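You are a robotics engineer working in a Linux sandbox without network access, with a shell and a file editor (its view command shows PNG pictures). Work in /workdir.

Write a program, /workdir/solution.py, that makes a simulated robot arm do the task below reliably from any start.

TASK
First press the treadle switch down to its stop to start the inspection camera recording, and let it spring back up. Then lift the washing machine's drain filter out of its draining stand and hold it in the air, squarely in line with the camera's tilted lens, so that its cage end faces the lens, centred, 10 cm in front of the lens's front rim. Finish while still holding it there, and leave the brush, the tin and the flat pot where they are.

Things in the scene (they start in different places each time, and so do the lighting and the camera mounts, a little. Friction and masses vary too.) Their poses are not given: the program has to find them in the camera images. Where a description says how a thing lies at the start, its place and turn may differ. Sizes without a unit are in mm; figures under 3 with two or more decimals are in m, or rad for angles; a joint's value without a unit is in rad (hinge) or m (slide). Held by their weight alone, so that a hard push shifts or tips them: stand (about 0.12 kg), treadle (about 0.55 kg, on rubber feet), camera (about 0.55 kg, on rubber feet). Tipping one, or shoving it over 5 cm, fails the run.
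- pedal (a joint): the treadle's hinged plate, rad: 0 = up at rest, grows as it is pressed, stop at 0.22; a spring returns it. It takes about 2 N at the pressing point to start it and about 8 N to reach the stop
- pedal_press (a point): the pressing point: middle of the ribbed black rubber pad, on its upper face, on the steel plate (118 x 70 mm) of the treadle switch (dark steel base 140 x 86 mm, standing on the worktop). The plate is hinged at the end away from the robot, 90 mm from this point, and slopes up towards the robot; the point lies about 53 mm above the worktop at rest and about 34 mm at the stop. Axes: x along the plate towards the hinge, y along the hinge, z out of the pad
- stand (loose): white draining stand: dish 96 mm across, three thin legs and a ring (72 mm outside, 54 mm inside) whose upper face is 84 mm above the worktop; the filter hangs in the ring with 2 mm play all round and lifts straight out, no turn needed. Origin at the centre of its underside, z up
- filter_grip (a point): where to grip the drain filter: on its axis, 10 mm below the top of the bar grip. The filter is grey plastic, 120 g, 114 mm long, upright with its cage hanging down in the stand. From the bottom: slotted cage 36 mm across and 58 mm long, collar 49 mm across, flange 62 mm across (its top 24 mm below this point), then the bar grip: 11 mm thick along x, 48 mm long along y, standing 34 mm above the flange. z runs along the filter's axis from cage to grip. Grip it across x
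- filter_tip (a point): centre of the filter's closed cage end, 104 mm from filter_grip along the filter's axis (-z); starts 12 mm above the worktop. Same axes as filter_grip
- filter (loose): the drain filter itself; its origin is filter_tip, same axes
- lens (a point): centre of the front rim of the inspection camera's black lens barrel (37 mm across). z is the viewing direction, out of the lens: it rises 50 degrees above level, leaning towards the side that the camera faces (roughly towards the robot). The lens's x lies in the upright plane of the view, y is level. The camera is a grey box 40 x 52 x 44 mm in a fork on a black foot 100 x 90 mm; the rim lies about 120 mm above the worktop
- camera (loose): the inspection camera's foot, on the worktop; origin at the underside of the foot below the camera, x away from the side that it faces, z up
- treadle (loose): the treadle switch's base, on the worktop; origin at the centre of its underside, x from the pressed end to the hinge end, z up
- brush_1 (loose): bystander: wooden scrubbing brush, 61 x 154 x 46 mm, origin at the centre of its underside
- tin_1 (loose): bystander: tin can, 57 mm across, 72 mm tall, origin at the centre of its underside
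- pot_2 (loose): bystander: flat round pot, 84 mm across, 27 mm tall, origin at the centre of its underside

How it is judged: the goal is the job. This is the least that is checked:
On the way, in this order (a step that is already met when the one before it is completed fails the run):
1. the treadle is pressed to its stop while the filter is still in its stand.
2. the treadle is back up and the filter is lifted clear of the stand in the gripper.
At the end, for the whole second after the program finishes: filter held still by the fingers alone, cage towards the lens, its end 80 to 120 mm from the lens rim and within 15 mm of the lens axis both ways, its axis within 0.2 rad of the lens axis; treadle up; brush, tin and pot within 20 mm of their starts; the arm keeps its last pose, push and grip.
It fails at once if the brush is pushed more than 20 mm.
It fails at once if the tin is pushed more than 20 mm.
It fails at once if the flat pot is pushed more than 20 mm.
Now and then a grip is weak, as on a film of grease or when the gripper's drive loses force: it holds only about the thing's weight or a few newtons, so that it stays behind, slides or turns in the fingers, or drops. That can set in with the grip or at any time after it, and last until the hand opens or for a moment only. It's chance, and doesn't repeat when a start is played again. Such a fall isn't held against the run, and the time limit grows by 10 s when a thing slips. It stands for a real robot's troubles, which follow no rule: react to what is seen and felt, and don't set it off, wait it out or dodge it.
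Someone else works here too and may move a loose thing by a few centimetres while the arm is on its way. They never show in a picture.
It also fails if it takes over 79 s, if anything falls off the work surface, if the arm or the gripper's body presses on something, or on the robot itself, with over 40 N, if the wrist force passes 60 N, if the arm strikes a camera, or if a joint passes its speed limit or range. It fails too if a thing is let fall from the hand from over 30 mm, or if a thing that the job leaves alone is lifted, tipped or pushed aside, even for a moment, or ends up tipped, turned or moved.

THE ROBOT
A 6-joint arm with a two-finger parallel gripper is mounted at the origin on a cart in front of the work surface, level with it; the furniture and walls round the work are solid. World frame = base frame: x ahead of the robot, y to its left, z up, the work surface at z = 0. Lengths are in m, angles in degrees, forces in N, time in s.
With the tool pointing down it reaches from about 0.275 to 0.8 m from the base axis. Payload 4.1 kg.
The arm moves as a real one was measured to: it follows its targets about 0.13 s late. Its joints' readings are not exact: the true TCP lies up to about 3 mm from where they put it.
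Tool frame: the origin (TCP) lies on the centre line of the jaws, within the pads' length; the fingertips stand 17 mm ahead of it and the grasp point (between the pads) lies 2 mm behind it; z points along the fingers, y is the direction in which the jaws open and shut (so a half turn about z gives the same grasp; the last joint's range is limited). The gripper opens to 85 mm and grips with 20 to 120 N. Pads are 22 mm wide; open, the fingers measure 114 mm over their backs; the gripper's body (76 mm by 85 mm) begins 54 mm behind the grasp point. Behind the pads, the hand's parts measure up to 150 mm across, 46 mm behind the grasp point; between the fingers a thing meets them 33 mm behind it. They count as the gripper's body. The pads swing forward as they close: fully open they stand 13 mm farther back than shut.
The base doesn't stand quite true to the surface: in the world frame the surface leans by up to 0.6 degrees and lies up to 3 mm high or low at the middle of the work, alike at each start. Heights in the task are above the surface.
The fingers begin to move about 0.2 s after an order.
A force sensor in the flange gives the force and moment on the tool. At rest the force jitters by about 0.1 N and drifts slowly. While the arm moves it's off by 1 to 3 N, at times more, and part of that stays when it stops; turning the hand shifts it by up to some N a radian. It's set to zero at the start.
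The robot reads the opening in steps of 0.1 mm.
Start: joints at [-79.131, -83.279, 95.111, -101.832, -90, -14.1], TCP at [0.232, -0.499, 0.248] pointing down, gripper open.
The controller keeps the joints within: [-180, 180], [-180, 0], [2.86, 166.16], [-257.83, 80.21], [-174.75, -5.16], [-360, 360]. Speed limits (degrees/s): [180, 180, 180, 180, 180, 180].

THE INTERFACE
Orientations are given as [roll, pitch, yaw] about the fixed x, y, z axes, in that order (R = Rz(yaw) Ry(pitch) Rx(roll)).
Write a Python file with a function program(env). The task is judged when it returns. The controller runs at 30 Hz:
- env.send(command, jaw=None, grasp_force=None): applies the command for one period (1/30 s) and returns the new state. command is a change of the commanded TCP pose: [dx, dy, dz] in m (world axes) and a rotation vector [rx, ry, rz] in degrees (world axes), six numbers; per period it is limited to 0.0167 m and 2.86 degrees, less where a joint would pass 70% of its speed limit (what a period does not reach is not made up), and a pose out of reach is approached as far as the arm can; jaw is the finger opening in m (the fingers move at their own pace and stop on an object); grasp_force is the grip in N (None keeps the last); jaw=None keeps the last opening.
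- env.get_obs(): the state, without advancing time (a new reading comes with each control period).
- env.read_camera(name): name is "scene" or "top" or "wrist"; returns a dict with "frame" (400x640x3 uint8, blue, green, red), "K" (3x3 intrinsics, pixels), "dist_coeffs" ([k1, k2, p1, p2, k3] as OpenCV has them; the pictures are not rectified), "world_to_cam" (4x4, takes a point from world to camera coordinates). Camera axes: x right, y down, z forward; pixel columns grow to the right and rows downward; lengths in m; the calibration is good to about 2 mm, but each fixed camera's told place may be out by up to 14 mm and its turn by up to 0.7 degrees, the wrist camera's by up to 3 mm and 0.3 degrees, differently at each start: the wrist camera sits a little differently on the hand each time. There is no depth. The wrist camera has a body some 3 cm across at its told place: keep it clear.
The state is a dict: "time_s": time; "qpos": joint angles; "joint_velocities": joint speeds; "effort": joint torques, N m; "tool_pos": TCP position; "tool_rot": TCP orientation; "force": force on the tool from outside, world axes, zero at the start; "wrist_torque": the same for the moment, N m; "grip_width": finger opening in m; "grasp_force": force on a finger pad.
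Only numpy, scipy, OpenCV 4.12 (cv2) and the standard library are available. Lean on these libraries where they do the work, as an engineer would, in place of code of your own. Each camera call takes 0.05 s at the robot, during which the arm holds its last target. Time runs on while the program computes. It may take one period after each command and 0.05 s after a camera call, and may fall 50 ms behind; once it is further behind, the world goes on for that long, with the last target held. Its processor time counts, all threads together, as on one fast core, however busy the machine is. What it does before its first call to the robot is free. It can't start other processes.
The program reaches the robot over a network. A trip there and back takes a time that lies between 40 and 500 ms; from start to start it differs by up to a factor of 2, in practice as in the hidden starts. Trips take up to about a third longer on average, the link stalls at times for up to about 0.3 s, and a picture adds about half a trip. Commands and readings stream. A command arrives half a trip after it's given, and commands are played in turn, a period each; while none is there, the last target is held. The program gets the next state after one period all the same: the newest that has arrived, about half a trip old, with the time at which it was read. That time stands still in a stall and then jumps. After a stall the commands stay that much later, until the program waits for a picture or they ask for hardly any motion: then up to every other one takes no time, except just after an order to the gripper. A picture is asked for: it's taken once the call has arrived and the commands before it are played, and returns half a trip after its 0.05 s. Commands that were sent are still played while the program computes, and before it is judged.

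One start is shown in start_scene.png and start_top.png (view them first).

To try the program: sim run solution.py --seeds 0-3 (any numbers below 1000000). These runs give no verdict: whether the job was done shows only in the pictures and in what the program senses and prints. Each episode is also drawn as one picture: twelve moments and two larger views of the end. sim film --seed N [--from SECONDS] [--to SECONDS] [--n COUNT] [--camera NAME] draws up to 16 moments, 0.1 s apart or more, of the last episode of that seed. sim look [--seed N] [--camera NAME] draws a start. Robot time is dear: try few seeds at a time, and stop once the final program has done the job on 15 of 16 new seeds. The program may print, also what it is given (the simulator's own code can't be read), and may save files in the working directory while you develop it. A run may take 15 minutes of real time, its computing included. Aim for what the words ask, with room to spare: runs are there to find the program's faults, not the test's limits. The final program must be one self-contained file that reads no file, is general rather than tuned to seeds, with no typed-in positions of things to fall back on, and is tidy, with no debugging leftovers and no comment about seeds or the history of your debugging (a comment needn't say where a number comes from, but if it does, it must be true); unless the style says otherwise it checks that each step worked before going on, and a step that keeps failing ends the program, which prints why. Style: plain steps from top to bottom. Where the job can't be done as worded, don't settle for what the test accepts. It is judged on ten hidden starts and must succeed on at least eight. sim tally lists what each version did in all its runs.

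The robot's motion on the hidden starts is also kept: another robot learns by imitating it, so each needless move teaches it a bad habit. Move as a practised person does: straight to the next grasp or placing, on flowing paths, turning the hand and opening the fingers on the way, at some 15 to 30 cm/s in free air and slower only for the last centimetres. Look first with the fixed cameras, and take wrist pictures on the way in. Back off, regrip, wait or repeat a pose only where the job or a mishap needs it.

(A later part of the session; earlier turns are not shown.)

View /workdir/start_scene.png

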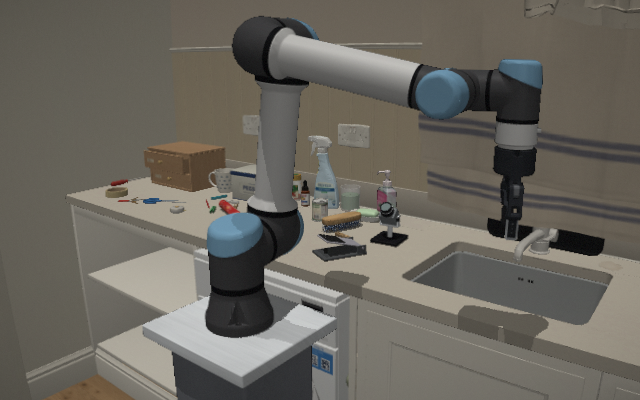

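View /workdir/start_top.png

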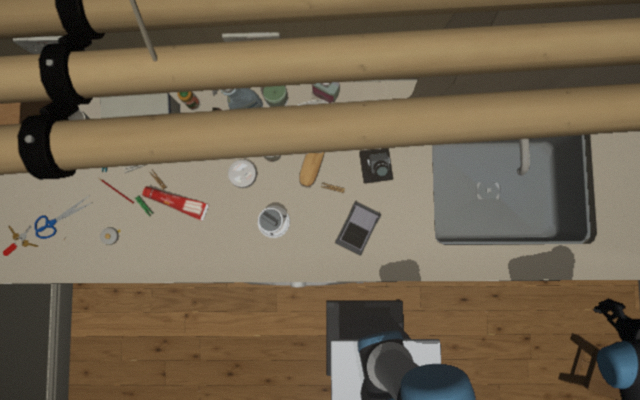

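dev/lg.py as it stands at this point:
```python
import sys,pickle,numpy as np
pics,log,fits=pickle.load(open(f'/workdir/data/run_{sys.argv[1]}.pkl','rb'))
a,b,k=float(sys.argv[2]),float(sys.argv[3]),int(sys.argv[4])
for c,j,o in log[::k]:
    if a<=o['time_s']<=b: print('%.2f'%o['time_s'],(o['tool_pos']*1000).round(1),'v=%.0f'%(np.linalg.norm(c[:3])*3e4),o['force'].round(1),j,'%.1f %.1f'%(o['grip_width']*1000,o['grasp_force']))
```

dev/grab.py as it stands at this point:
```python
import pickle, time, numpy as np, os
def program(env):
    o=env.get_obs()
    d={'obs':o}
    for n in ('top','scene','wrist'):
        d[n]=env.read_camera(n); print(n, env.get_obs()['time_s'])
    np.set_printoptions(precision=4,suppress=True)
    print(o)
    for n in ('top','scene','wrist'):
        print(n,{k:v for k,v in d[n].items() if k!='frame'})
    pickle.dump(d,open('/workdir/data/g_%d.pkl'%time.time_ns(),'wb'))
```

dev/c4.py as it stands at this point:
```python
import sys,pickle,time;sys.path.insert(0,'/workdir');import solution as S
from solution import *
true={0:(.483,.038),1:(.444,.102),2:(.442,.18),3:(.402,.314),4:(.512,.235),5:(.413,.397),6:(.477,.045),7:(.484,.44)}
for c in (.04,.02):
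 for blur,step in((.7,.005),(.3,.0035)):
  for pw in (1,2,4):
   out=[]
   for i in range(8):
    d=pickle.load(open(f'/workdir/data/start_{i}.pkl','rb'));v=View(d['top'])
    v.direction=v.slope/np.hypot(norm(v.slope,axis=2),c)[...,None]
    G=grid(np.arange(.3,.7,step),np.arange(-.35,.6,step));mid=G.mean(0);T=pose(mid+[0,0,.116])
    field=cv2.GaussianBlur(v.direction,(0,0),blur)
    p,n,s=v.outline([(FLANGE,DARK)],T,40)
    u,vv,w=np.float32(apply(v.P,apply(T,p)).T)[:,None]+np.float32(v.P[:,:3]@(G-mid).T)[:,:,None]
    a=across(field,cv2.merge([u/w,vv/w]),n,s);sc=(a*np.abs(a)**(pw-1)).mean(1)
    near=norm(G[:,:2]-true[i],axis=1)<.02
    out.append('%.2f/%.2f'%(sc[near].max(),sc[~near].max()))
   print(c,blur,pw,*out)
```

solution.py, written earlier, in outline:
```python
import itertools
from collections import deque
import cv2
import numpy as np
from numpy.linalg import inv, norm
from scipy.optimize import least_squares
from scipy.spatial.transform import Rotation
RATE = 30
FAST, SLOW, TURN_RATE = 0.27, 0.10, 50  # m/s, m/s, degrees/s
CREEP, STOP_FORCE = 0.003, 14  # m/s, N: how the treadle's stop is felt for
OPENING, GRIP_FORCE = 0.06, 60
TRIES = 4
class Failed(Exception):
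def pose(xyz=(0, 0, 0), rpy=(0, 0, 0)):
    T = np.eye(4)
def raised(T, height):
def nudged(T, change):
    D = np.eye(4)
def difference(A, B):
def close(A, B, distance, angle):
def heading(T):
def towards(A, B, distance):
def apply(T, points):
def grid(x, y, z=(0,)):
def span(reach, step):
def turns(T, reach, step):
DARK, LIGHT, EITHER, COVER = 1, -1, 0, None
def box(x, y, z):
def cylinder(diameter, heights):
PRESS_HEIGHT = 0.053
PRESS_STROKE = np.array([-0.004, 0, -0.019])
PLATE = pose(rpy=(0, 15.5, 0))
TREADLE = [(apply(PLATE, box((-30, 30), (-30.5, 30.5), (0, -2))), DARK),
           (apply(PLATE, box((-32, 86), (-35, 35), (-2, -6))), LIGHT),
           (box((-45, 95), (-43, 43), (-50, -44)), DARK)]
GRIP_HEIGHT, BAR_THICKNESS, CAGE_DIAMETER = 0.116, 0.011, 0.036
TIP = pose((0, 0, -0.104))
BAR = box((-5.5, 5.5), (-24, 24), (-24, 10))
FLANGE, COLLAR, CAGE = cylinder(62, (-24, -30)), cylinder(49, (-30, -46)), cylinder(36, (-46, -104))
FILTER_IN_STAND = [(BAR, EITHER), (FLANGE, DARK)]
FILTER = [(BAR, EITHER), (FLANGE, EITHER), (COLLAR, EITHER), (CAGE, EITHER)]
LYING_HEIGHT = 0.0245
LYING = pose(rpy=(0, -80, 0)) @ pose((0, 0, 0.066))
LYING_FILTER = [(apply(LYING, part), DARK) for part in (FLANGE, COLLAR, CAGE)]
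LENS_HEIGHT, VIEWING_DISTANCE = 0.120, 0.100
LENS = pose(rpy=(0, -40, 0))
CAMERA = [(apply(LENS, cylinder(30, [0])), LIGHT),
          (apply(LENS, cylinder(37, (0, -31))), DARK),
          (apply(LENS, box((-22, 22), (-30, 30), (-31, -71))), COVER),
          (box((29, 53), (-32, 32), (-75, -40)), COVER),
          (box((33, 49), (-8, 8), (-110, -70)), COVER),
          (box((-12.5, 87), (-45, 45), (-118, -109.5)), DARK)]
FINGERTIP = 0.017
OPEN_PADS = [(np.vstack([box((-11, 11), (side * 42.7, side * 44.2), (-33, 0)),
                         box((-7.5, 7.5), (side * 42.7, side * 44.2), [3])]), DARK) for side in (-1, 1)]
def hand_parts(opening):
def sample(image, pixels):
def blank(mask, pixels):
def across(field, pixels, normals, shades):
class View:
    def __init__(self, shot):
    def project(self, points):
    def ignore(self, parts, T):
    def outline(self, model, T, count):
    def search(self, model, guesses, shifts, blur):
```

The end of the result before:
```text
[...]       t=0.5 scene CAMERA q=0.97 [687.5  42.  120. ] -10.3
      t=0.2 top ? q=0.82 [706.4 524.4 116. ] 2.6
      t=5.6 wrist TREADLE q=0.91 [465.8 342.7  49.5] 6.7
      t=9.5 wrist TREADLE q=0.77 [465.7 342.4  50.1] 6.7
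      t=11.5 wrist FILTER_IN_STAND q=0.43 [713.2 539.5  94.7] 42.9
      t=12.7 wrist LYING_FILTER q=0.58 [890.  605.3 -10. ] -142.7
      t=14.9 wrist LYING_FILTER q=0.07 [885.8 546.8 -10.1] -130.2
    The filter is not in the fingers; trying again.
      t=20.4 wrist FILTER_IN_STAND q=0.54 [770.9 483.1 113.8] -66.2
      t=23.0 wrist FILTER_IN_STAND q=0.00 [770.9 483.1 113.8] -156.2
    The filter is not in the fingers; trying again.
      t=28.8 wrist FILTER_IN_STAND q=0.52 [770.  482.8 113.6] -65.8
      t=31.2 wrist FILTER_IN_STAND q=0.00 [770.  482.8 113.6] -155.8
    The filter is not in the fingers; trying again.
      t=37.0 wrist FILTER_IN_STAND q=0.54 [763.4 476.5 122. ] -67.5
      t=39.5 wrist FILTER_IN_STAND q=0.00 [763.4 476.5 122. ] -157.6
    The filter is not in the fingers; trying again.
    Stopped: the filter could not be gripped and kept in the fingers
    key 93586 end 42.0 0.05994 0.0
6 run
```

```bash
cd /workdir; python3 dev/lg.py 63548 12.8 17 2; python3 - <<'E'
import pickle,cv2,numpy as np
pics,log,fits=pickle.load(open('/workdir/data/run_93586.pkl','rb'))
cv2.imwrite('/workdir/pics/B.png',cv2.resize(pics[0][1]['frame'][60:300,100:480],None,fx=4,fy=4,interpolation=cv2.INTER_CUBIC))
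E
```

View /workdir/pics/B.png

```text
12.88 [480.2  51.7 114.6] v=0 [ 1.8 -2.7 -0.2] 0 59.9 0.0
12.93 [480.2  51.7 114.5] v=0 [ 1.4 -3.  -0. ] 0 59.9 0.0
13.02 [480.2  51.7 114.5] v=0 [ 2.1 -2.5 -0.4] 0 59.9 0.0
13.06 [480.2  51.7 114.5] v=0 [ 1.9 -2.8 -0.2] 0 59.9 0.0
13.14 [480.2  51.7 114.5] v=0 [ 1.8 -2.6 -0.1] 0 59.9 0.0
13.20 [480.2  51.7 114.5] v=0 [ 1.8 -2.8 -0.3] 0 59.9 0.0
13.28 [480.2  51.7 114.5] v=0 [ 2.  -2.9 -0. ] 0 50.5 0.0
13.32 [480.2  51.7 114.5] v=0 [ 1.8 -2.9 -0.1] 0 45.6 0.0
13.42 [480.2  51.7 114.5] v=0 [ 2.  -2.8  0.1] 0 30.5 0.0
13.48 [480.2  51.7 114.5] v=0 [ 1.7 -2.6  0.1] 0 20.4 0.0
13.53 [480.2  51.7 114.5] v=0 [ 2.  -3.1 -0.2] 0 14.2 0.0
13.61 [480.4  51.7 114.7] v=0 [ 1.7 -2.9  3. ] 0 10.1 59.7
13.68 [480.4  51.7 114.7] v=0 [ 1.5 -3.4  2.5] 0 10.1 59.7
13.74 [480.4  51.7 114.7] v=4 [ 1.8 -3.4  2.4] None 10.1 59.7
13.80 [480.4  51.7 114.7] v=21 [ 2.2 -4.   1.1] None 10.4 44.4
13.88 [480.3  51.7 114.6] v=55 [ 2.4 -3.7  0.8] None 11.0 4.9
13.95 [480.3  51.7 114.6] v=97 [ 1.7 -3.5  0.3] None 11.0 4.0
14.02 [480.2  51.7 114.8] v=136 [ 2.  -3.8 -0.7] None 11.0 3.8
14.07 [480.2  51.7 115.7] v=162 [ 1.3 -3.3 -0.9] None 11.0 3.7
14.13 [480.1  51.7 117.9] v=172 [ 1.2 -3.3 -0.6] None 11.0 3.5
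14.22 [480.1  51.7 124.1] v=173 [ 1.4 -2.5 -0. ] None 11.0 2.9
14.24 [480.1  51.7 126.7] v=173 [ 1.8 -3.8 -0.6] None 11.0 2.7
14.34 [480.2  51.7 140.1] v=172 [ 1.9 -2.5 -0.2] None 10.8 3.7
14.42 [480.3  51.7 152.2] v=170 [-0.4 -2.  -1.4] None 3.3 0.0
14.48 [480.4  51.7 163.5] v=161 [ 2.6 -2.5  0.1] None 0.0 0.0
14.55 [480.4  51.7 175. ] v=140 [ 2.  -3.2 -0. ] None 0.0 0.0
14.59 [480.5  51.7 182.1] v=110 [ 2.3 -2.5  1.1] None 0.0 0.0
14.59 [480.5  51.7 182.1] v=75 [ 2.3 -2.5  1.1] None 0.0 0.0
14.59 [480.5  51.7 182.1] v=41 [ 2.3 -2.5  1.1] None 0.0 0.0
14.59 [480.5  51.7 182.1] v=14 [ 2.3 -2.5  1.1] None 0.0 0.0
14.88 [482.7  54.4 218.6] v=1 [ 1.9 -2.5  0.7] None 0.0 0.0
14.95 [482.8  54.8 220.3] v=0 [ 1.3 -3.6 -0.9] 0.06 0.0 0.0
15.02 [483.4  55.7 222.8] v=0 [ 0.7 -3.5 -0.4] 0.06 0.0 0.0
15.08 [485.2  57.7 227.2] v=0 [ 1.6 -3.4  0.9] 0.06 0.0 0.0
15.14 [486.8  59.7 230.6] v=0 [ 2.6 -2.5  0.9] 0.06 0.0 0.0
15.20 [488.2  61.5 232.8] v=0 [ 2.7 -2.3  0.3] 0.06 0.0 0.0
15.28 [489.3  62.9 234.2] v=0 [ 1.5 -2.6 -0.4] 0.06 0.0 0.0
15.35 [489.6  63.4 234.5] v=0 [ 1.7 -3.4  0.5] 0.06 0.0 0.0
15.41 [489.7  63.5 234.7] v=0 [ 2.3 -2.8  0.4] 0.06 0.0 0.0
15.48 [489.8  63.6 234.7] v=0 [ 1.7 -2.9 -0. ] 0.06 9.6 0.0
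15.53 [489.8  63.6 234.7] v=0 [ 2.1 -3.2  0.2] 0.06 17.0 0.0
15.57 [489.8  63.6 234.7] v=0 [ 1.9 -2.9  0.3] 0.06 23.2 0.0
15.68 [489.8  63.6 234.7] v=0 [ 2.3 -3.   0. ] 0.06 39.5 0.0
15.75 [489.8  63.6 234.7] v=0 [ 1.9 -3.2  0.2] 0.06 49.4 0.0
15.78 [489.8  63.6 234.7] v=0 [ 2.2 -2.9 -0.1] 0.06 54.3 0.0
15.88 [489.8  63.6 234.7] v=0 [ 2.4 -2.9  0.2] 0.06 59.9 0.0
15.94 [489.8  63.6 234.7] v=0 [ 1.9 -2.8  0.1] 0.06 59.9 0.0
16.01 [489.8  63.6 234.7] v=1 [ 2.1 -3.3  0.2] 0.06 59.9 0.0
16.08 [489.8  63.6 234.7] v=15 [ 2.2 -3.1  0.3] 0.06 59.9 0.0
16.14 [489.8  63.6 234.7] v=52 [ 2.3 -3.  -0.2] 0.06 59.9 0.0
16.21 [489.8  63.6 234.7] v=109 [ 2.2 -2.8  0.2] 0.06 59.9 0.0
16.27 [489.8  63.5 234.7] v=164 [ 2.4 -3.1 -0.1] 0.06 59.9 0.0
16.34 [489.7  63.3 234.1] v=187 [ 1.5 -3.4  0.5] 0.06 59.9 0.0
16.42 [489.3  62.4 231.6] v=164 [ 2.8 -2.5  0.5] 0.06 59.9 0.0
16.46 [488.9  61.4 229.1] v=109 [ 2.2 -2.6  1.5] 0.06 59.9 0.0
16.54 [487.7  58.3 220.8] v=52 [ 1.9 -2.8  1.4] 0.06 59.9 0.0
16.62 [485.9  54.2 209.9] v=15 [ 1.7 -4.2 -0.1] 0.06 59.9 0.0
16.68 [484.2  50.4 199.7] v=1 [ 1.8 -3.4 -0. ] 0.06 59.9 0.0
```

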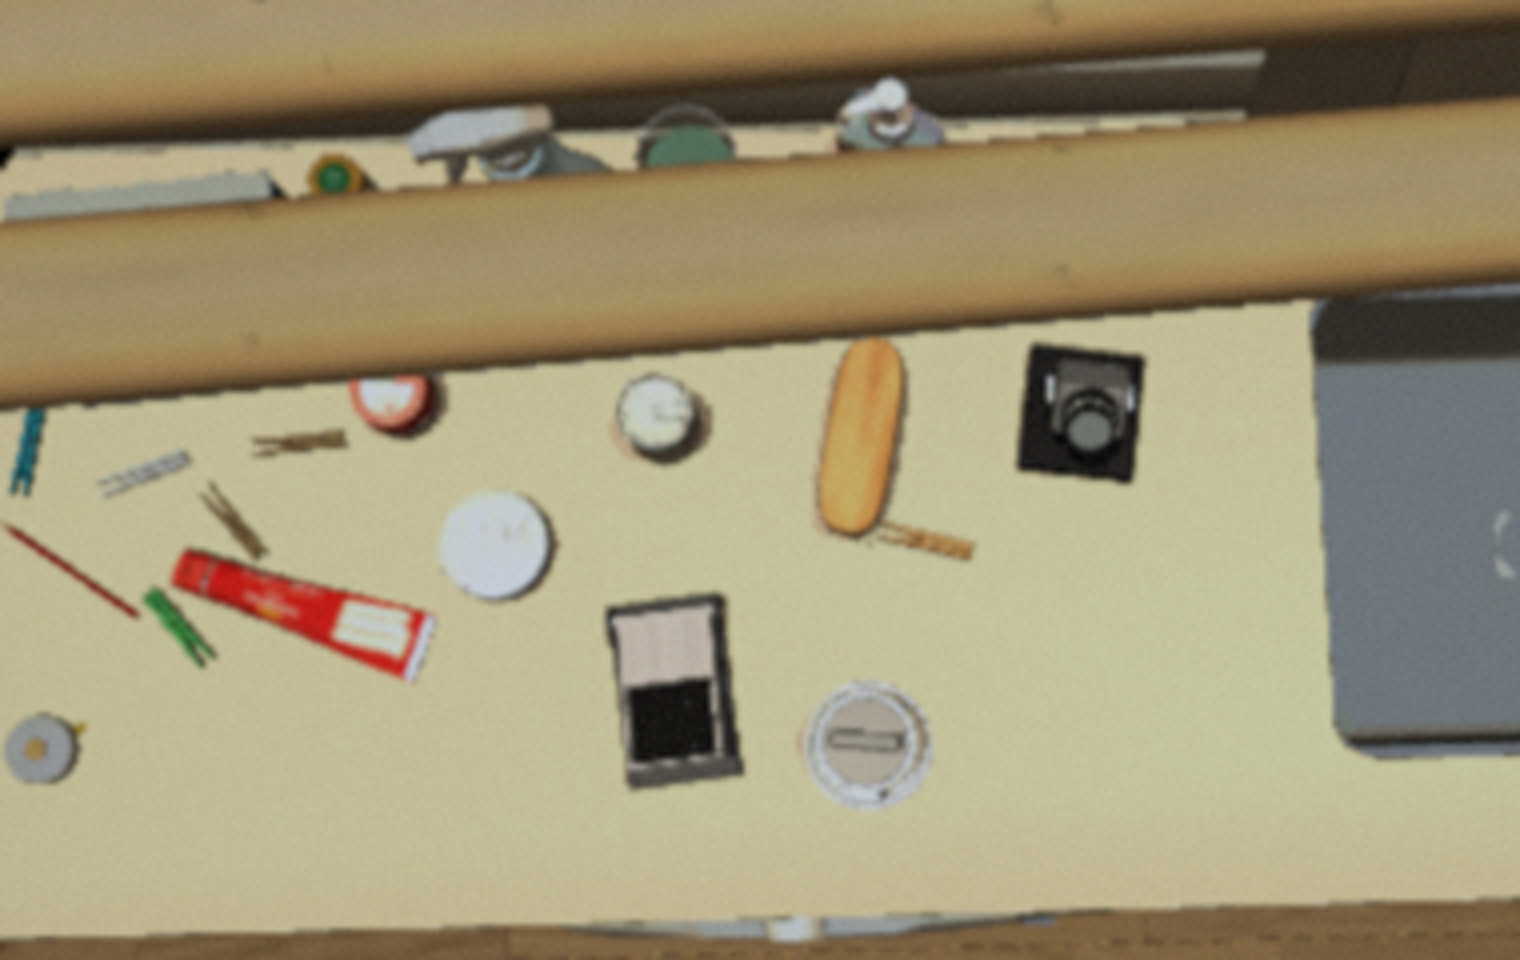

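```bash
cd /workdir; cat > dev/grab.py <<'E'
import pickle
def program(env):
    d={n:env.read_camera(n) for n in ('top','scene')}
    key='%05d'%(abs(d['top']['world_to_cam'][0,3])*1e6%1e5)
    pickle.dump(d,open('/workdir/data/still_%s.pkl'%key,'wb'))
E
sim run dev/grab.py --seeds 100-123 | tail -1
python3 - <<'E'
import pickle,glob,cv2,numpy as np
D=[pickle.load(open(f'data/start_{i}.pkl','rb')) for i in range(8)]
p=pickle.load(open('data/run_93586.pkl','rb'))[0];D.append({'top':p[0][1],'scene':p[1][1]})
D+=[pickle.load(open(f,'rb')) for f in sorted(glob.glob('data/still_*'))]
pickle.dump(D,open('data/all.pkl','wb'))
ims=[cv2.resize(d['top']['frame'][115:285,180:450],None,fx=1.75,fy=1.75,interpolation=cv2.INTER_CUBIC) for d in D[9:]]
cv2.imwrite('pics/B.png',np.vstack([np.hstack(ims[i:i+4]) for i in range(0,24,4)]))
E
```

View /workdir/pics/B.png

```text
24 run
```

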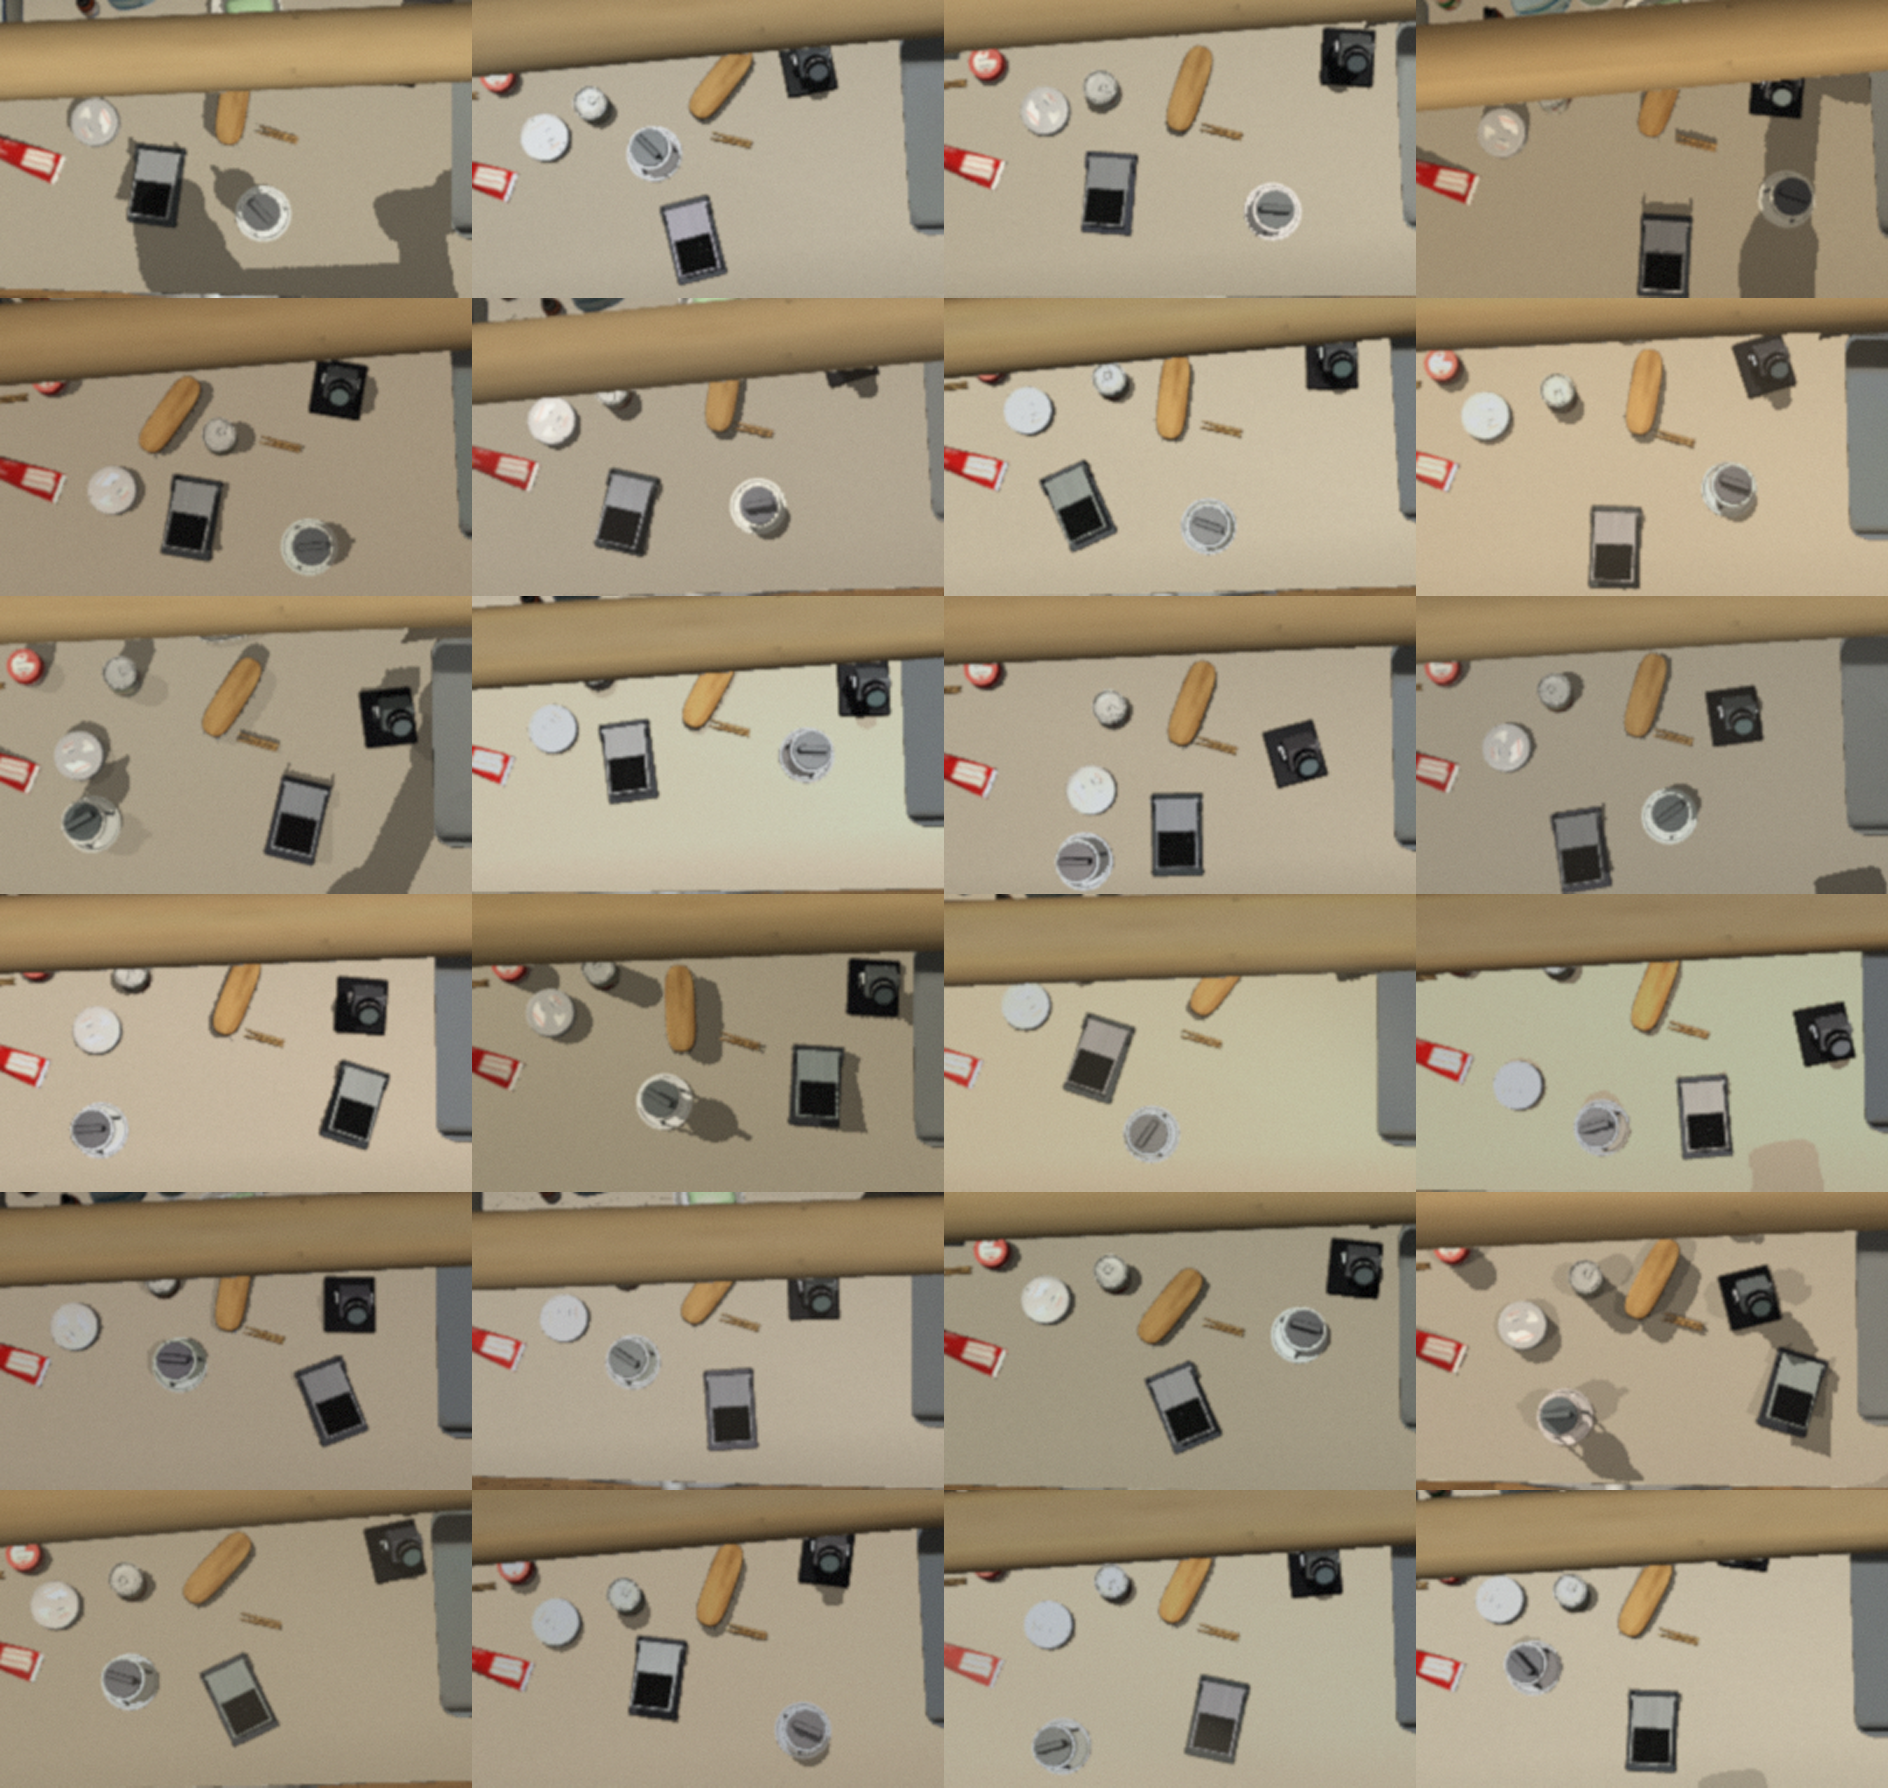

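```bash
cd /workdir; cat > dev/c4.py <<'E'
import sys,pickle,time;sys.path.insert(0,'/workdir');import solution as S
from solution import *
D=pickle.load(open('data/all.pkl','rb'))
G=WORKTOP;T0=raised(MIDDLE,.116)
def scores(v,model,T,G,blur,cnt=40):
    field=cv2.GaussianBlur(v.direction*v.usable[...,None],(0,0),blur)
    p,n,s=v.outline(model,T,cnt)
    u,vv,w=np.float32(apply(v.P,apply(T,p)).T)[:,None]+np.float32(v.P[:,:3]@G.T)[:,:,None]
    a=across(field,cv2.merge([u/w,vv/w]),n,s);return (a*np.abs(a)).mean(1)
fine=grid(span(.004,.001),span(.004,.001))
M={'f':[(FLANGE,DARK)],'f+dish':[(FLANGE,DARK),(cylinder(72,(-32,-38)),COVER),(cylinder(96,(-116,-111)),EITHER)]}
res={}
for i,d in enumerate(D):
    t=View(d['top']).find(TREADLE,turns(raised(MIDDLE,PRESS_HEIGHT),60,12),WORKTOP,FLAT,.8)
    c=View(d['scene']).find(CAMERA,turns(raised(MIDDLE,LENS_HEIGHT),40,20),WORKTOP,FLAT,.7)
    line='%2d T%s %4d C%s %4d'%(i,t[:2,3].round(3),heading(t),c[:2,3].round(3),heading(c))
    for ch in('gray','blue'):
        sh=dict(d['top'])
        if ch=='blue': sh['frame']=cv2.merge([sh['frame'][...,0]]*3)
        v=View(sh);v.ignore([x for x,_ in TREADLE],t);v.ignore([cylinder(140,[0])],c)
        sc=scores(v,M['f'],T0,G,.6);cand=[]
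        for k in range(6):
            j=sc.argmax();cand.append(pose(G[j])@T0);sc[norm(G-G[j],axis=1)<.04]=-1
        for m in M:
            q=[scores(v,M[m],T,fine,.01,80).max() for T in cand];o=np.argsort(q)[::-1]
            res.setdefault((ch,m),[]).append(q[o[0]]-q[o[1]])
            line+=' |%d %.2f/%.2f %s'%(o[0],q[o[0]],q[o[1]],cand[o[0]][:2,3].round(2))
    print(line)
for k in res: print(k,np.sort(res[k])[:6].round(2))
E
python3 dev/c4.py
```

```text
 0 T[0.432 0.329]   25 C[ 0.691 -0.084]   11 |0 0.91/0.55 [0.48 0.04] |0 0.79/0.29 [0.48 0.04] |0 0.90/0.63 [0.48 0.04] |0 0.82/0.35 [0.48 0.04]
 1 T[0.447 0.306]   24 C[ 0.716 -0.117]   15 |0 0.92/0.59 [0.44 0.1 ] |0 0.65/0.46 [0.44 0.1 ] |0 0.88/0.57 [0.44 0.1 ] |0 0.72/0.44 [0.44 0.1 ]
 2 T[0.535 0.36 ]  -10 C[0.699 0.035]   16 |0 0.88/0.64 [0.44 0.18] |0 0.71/0.35 [0.44 0.18] |0 0.87/0.64 [0.44 0.18] |0 0.79/0.35 [0.44 0.18]
 3 T[ 0.494 -0.025]   -8 C[ 0.64  -0.005]   -6 |0 0.85/0.54 [0.4  0.31] |0 0.77/0.28 [0.4  0.31] |1 0.76/0.59 [0.4  0.31] |1 0.80/0.30 [0.4  0.31]
 4 T[0.459 0.057]  -29 C[ 0.638 -0.032]   -9 |0 0.90/0.63 [0.51 0.24] |0 0.53/0.43 [0.51 0.24] |0 0.89/0.60 [0.51 0.24] |0 0.68/0.46 [0.51 0.24]
 5 T[0.466 0.08 ]  -45 C[ 0.71  -0.074]   -3 |0 0.83/0.68 [0.41 0.4 ] |0 0.52/0.40 [0.41 0.4 ] |0 0.83/0.69 [0.41 0.4 ] |0 0.73/0.42 [0.41 0.4 ]
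 6 T[0.43  0.256]  -25 C[0.736 0.117]  -18 |0 0.86/0.56 [0.48 0.04] |0 0.68/0.35 [0.48 0.04] |0 0.84/0.61 [0.48 0.04] |0 0.53/0.40 [0.48 0.04]
 7 T[0.465 0.231]   16 C[ 0.615 -0.086]   17 |0 0.94/0.62 [0.48 0.44] |0 0.60/0.35 [0.48 0.44] |0 0.89/0.61 [0.48 0.44] |0 0.84/0.34 [0.48 0.44]
 8 T[0.468 0.335]    5 C[0.687 0.042]  -10 |0 0.75/0.64 [0.71 0.53] |0 0.44/0.39 [0.71 0.53] |3 0.76/0.75 [0.44 0.19] |3 0.68/0.44 [0.44 0.19]
 9 T[0.476 0.372]   -5 C[ 0.67  -0.065]   -6 |0 0.91/0.57 [0.46 0.18] |0 0.83/0.45 [0.46 0.18] |0 0.90/0.59 [0.46 0.18] |0 0.88/0.42 [0.46 0.18]
10 T[0.406 0.23 ]   12 C[ 0.673 -0.006]    9 |0 0.90/0.66 [0.58 0.3 ] |0 0.75/0.40 [0.58 0.3 ] |2 0.85/0.67 [0.58 0.3 ] |2 0.75/0.40 [0.58 0.3 ]
11 T[0.458 0.348]   -4 C[ 0.67  -0.073]   -3 |0 0.91/0.63 [0.45 0.07] |0 0.80/0.38 [0.45 0.07] |0 0.90/0.68 [0.45 0.07] |0 0.82/0.40 [0.45 0.07]
12 T[0.388 0.196]   -4 C[0.681 0.033]   -8 |0 0.96/0.60 [ 0.5  -0.01] |0 0.85/0.41 [ 0.5  -0.01] |0 0.95/0.57 [ 0.5  -0.01] |0 0.86/0.43 [ 0.5  -0.01]
13 T[0.455 0.324]   -9 C[0.657 0.05 ]  -10 |0 0.93/0.60 [0.43 0.12] |0 0.79/0.38 [0.43 0.12] |0 0.92/0.59 [0.43 0.12] |0 0.85/0.45 [0.43 0.12]
14 T[0.453 0.386]  -13 C[ 0.698 -0.015]   15 |0 0.89/0.61 [0.48 0.15] |0 0.82/0.34 [0.48 0.15] |0 0.85/0.59 [0.48 0.15] |0 0.82/0.34 [0.48 0.15]
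15 T[0.467 0.411]   22 C[ 0.695 -0.027]   -2 |2 0.80/0.57 [0.44 0.2 ] |2 0.55/0.36 [0.44 0.2 ] |4 0.77/0.63 [0.44 0.2 ] |4 0.64/0.36 [0.44 0.2 ]
16 T[0.382 0.23 ]   -1 C[ 0.73  -0.017]   16 |0 0.88/0.64 [0.51 0.03] |0 0.53/0.32 [0.51 0.03] |0 0.72/0.62 [0.48 0.03] |0 0.45/0.33 [0.48 0.03]
17 T[0.442 0.078]  -13 C[ 0.63  -0.062]    6 |0 0.94/0.67 [0.46 0.42] |0 0.82/0.45 [0.46 0.42] |0 0.92/0.82 [0.45 0.42] |0 0.87/0.46 [0.45 0.42]
18 T[0.519 0.305]    7 C[ 0.655 -0.08 ]    0 |0 0.82/0.51 [0.55 0.  ] |0 0.69/0.36 [0.55 0.  ] |0 0.76/0.52 [0.55 0.  ] |0 0.43/0.29 [0.55 0.  ]
19 T[0.417 0.193]    1 C[0.554 0.015]   16 |0 0.86/0.73 [0.39 0.35] |0 0.66/0.42 [0.39 0.35] |1 0.78/0.75 [0.39 0.35] |1 0.75/0.43 [0.39 0.35]
20 T[0.371 0.295]    8 C[0.596 0.033]    6 |0 0.92/0.66 [0.45 0.15] |0 0.86/0.38 [0.45 0.15] |0 0.91/0.68 [0.45 0.15] |0 0.88/0.39 [0.45 0.15]
21 T[ 0.464 -0.005]  -16 C[ 0.601 -0.011]   -1 |0 0.93/0.67 [0.44 0.43] |0 0.59/0.37 [0.44 0.43] |0 0.89/0.63 [0.44 0.43] |0 0.83/0.35 [0.44 0.43]
22 T[0.477 0.017]   -3 C[ 0.676 -0.08 ]   -2 |0 0.93/0.62 [0.47 0.27] |0 0.88/0.42 [0.47 0.27] |0 0.92/0.62 [0.47 0.27] |0 0.91/0.42 [0.47 0.27]
23 T[0.533 0.345]  -16 C[ 0.722 -0.119]   15 |0 0.90/0.58 [0.43 0.25] |0 0.52/0.35 [0.43 0.25] |0 0.90/0.57 [0.43 0.25] |0 0.70/0.37 [0.43 0.25]
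24 T[0.41  0.106]    4 C[ 0.579 -0.061]   10 |0 0.87/0.57 [0.41 0.29] |0 0.55/0.31 [0.41 0.29] |0 0.86/0.63 [0.41 0.29] |0 0.71/0.34 [0.41 0.29]
25 T[0.458 0.026]   20 C[ 0.562 -0.016]    1 |0 0.89/0.62 [0.54 0.3 ] |0 0.61/0.34 [0.54 0.3 ] |0 0.83/0.60 [0.54 0.3 ] |0 0.67/0.35 [0.54 0.3 ]
26 T[0.436 0.167]    4 C[0.632 0.049]    2 |0 0.85/0.65 [0.54 0.34] |1 0.48/0.48 [0.84 0.42] |0 0.81/0.62 [0.54 0.34] |0 0.73/0.48 [0.54 0.34]
27 T[0.44  0.196]   23 C[ 0.64  -0.091]   -5 |0 0.90/0.64 [0.59 0.01] |0 0.82/0.38 [0.59 0.01] |0 0.85/0.72 [0.59 0.01] |0 0.84/0.43 [0.59 0.01]
28 T[ 0.467 -0.019]  -16 C[0.634 0.035]   13 |0 0.92/0.61 [0.44 0.36] |0 0.73/0.38 [0.44 0.36] |0 0.90/0.61 [0.44 0.36] |0 0.81/0.38 [0.44 0.36]
29 T[0.429 0.174]   23 C[ 0.69  -0.087]   10 |0 0.90/0.66 [0.49 0.37] |0 0.79/0.41 [0.49 0.37] |2 0.84/0.73 [0.48 0.37] |2 0.81/0.45 [0.48 0.37]
30 T[0.498 0.295]   -8 C[ 0.672 -0.003]   -7 |0 0.90/0.70 [0.43 0.05] |0 0.53/0.46 [0.43 0.05] |0 0.90/0.69 [0.43 0.05] |0 0.80/0.48 [0.43 0.05]
31 T[0.42  0.157]  -12 C[ 0.682 -0.024]    3 |0 0.90/0.57 [0.4  0.42] |0 0.54/0.31 [0.4  0.42] |0 0.87/0.64 [0.4  0.42] |0 0.70/0.34 [0.4  0.42]
32 T[0.414 0.22 ]   -2 C[0.722 0.029]   -8 |0 0.86/0.56 [0.54 0.43] |0 0.65/0.33 [0.54 0.43] |0 0.79/0.65 [0.54 0.43] |0 0.68/0.34 [0.54 0.43]
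('gray', 'f') [0.12 0.13 0.15 0.2  0.21 0.24]
('gray', 'f+dish') [0.01 0.05 0.07 0.1  0.12 0.17]
('blue', 'f') [0.02 0.04 0.1  0.1  0.11 0.13]
('blue', 'f+dish') [0.13 0.13 0.14 0.22 0.24 0.25]
```

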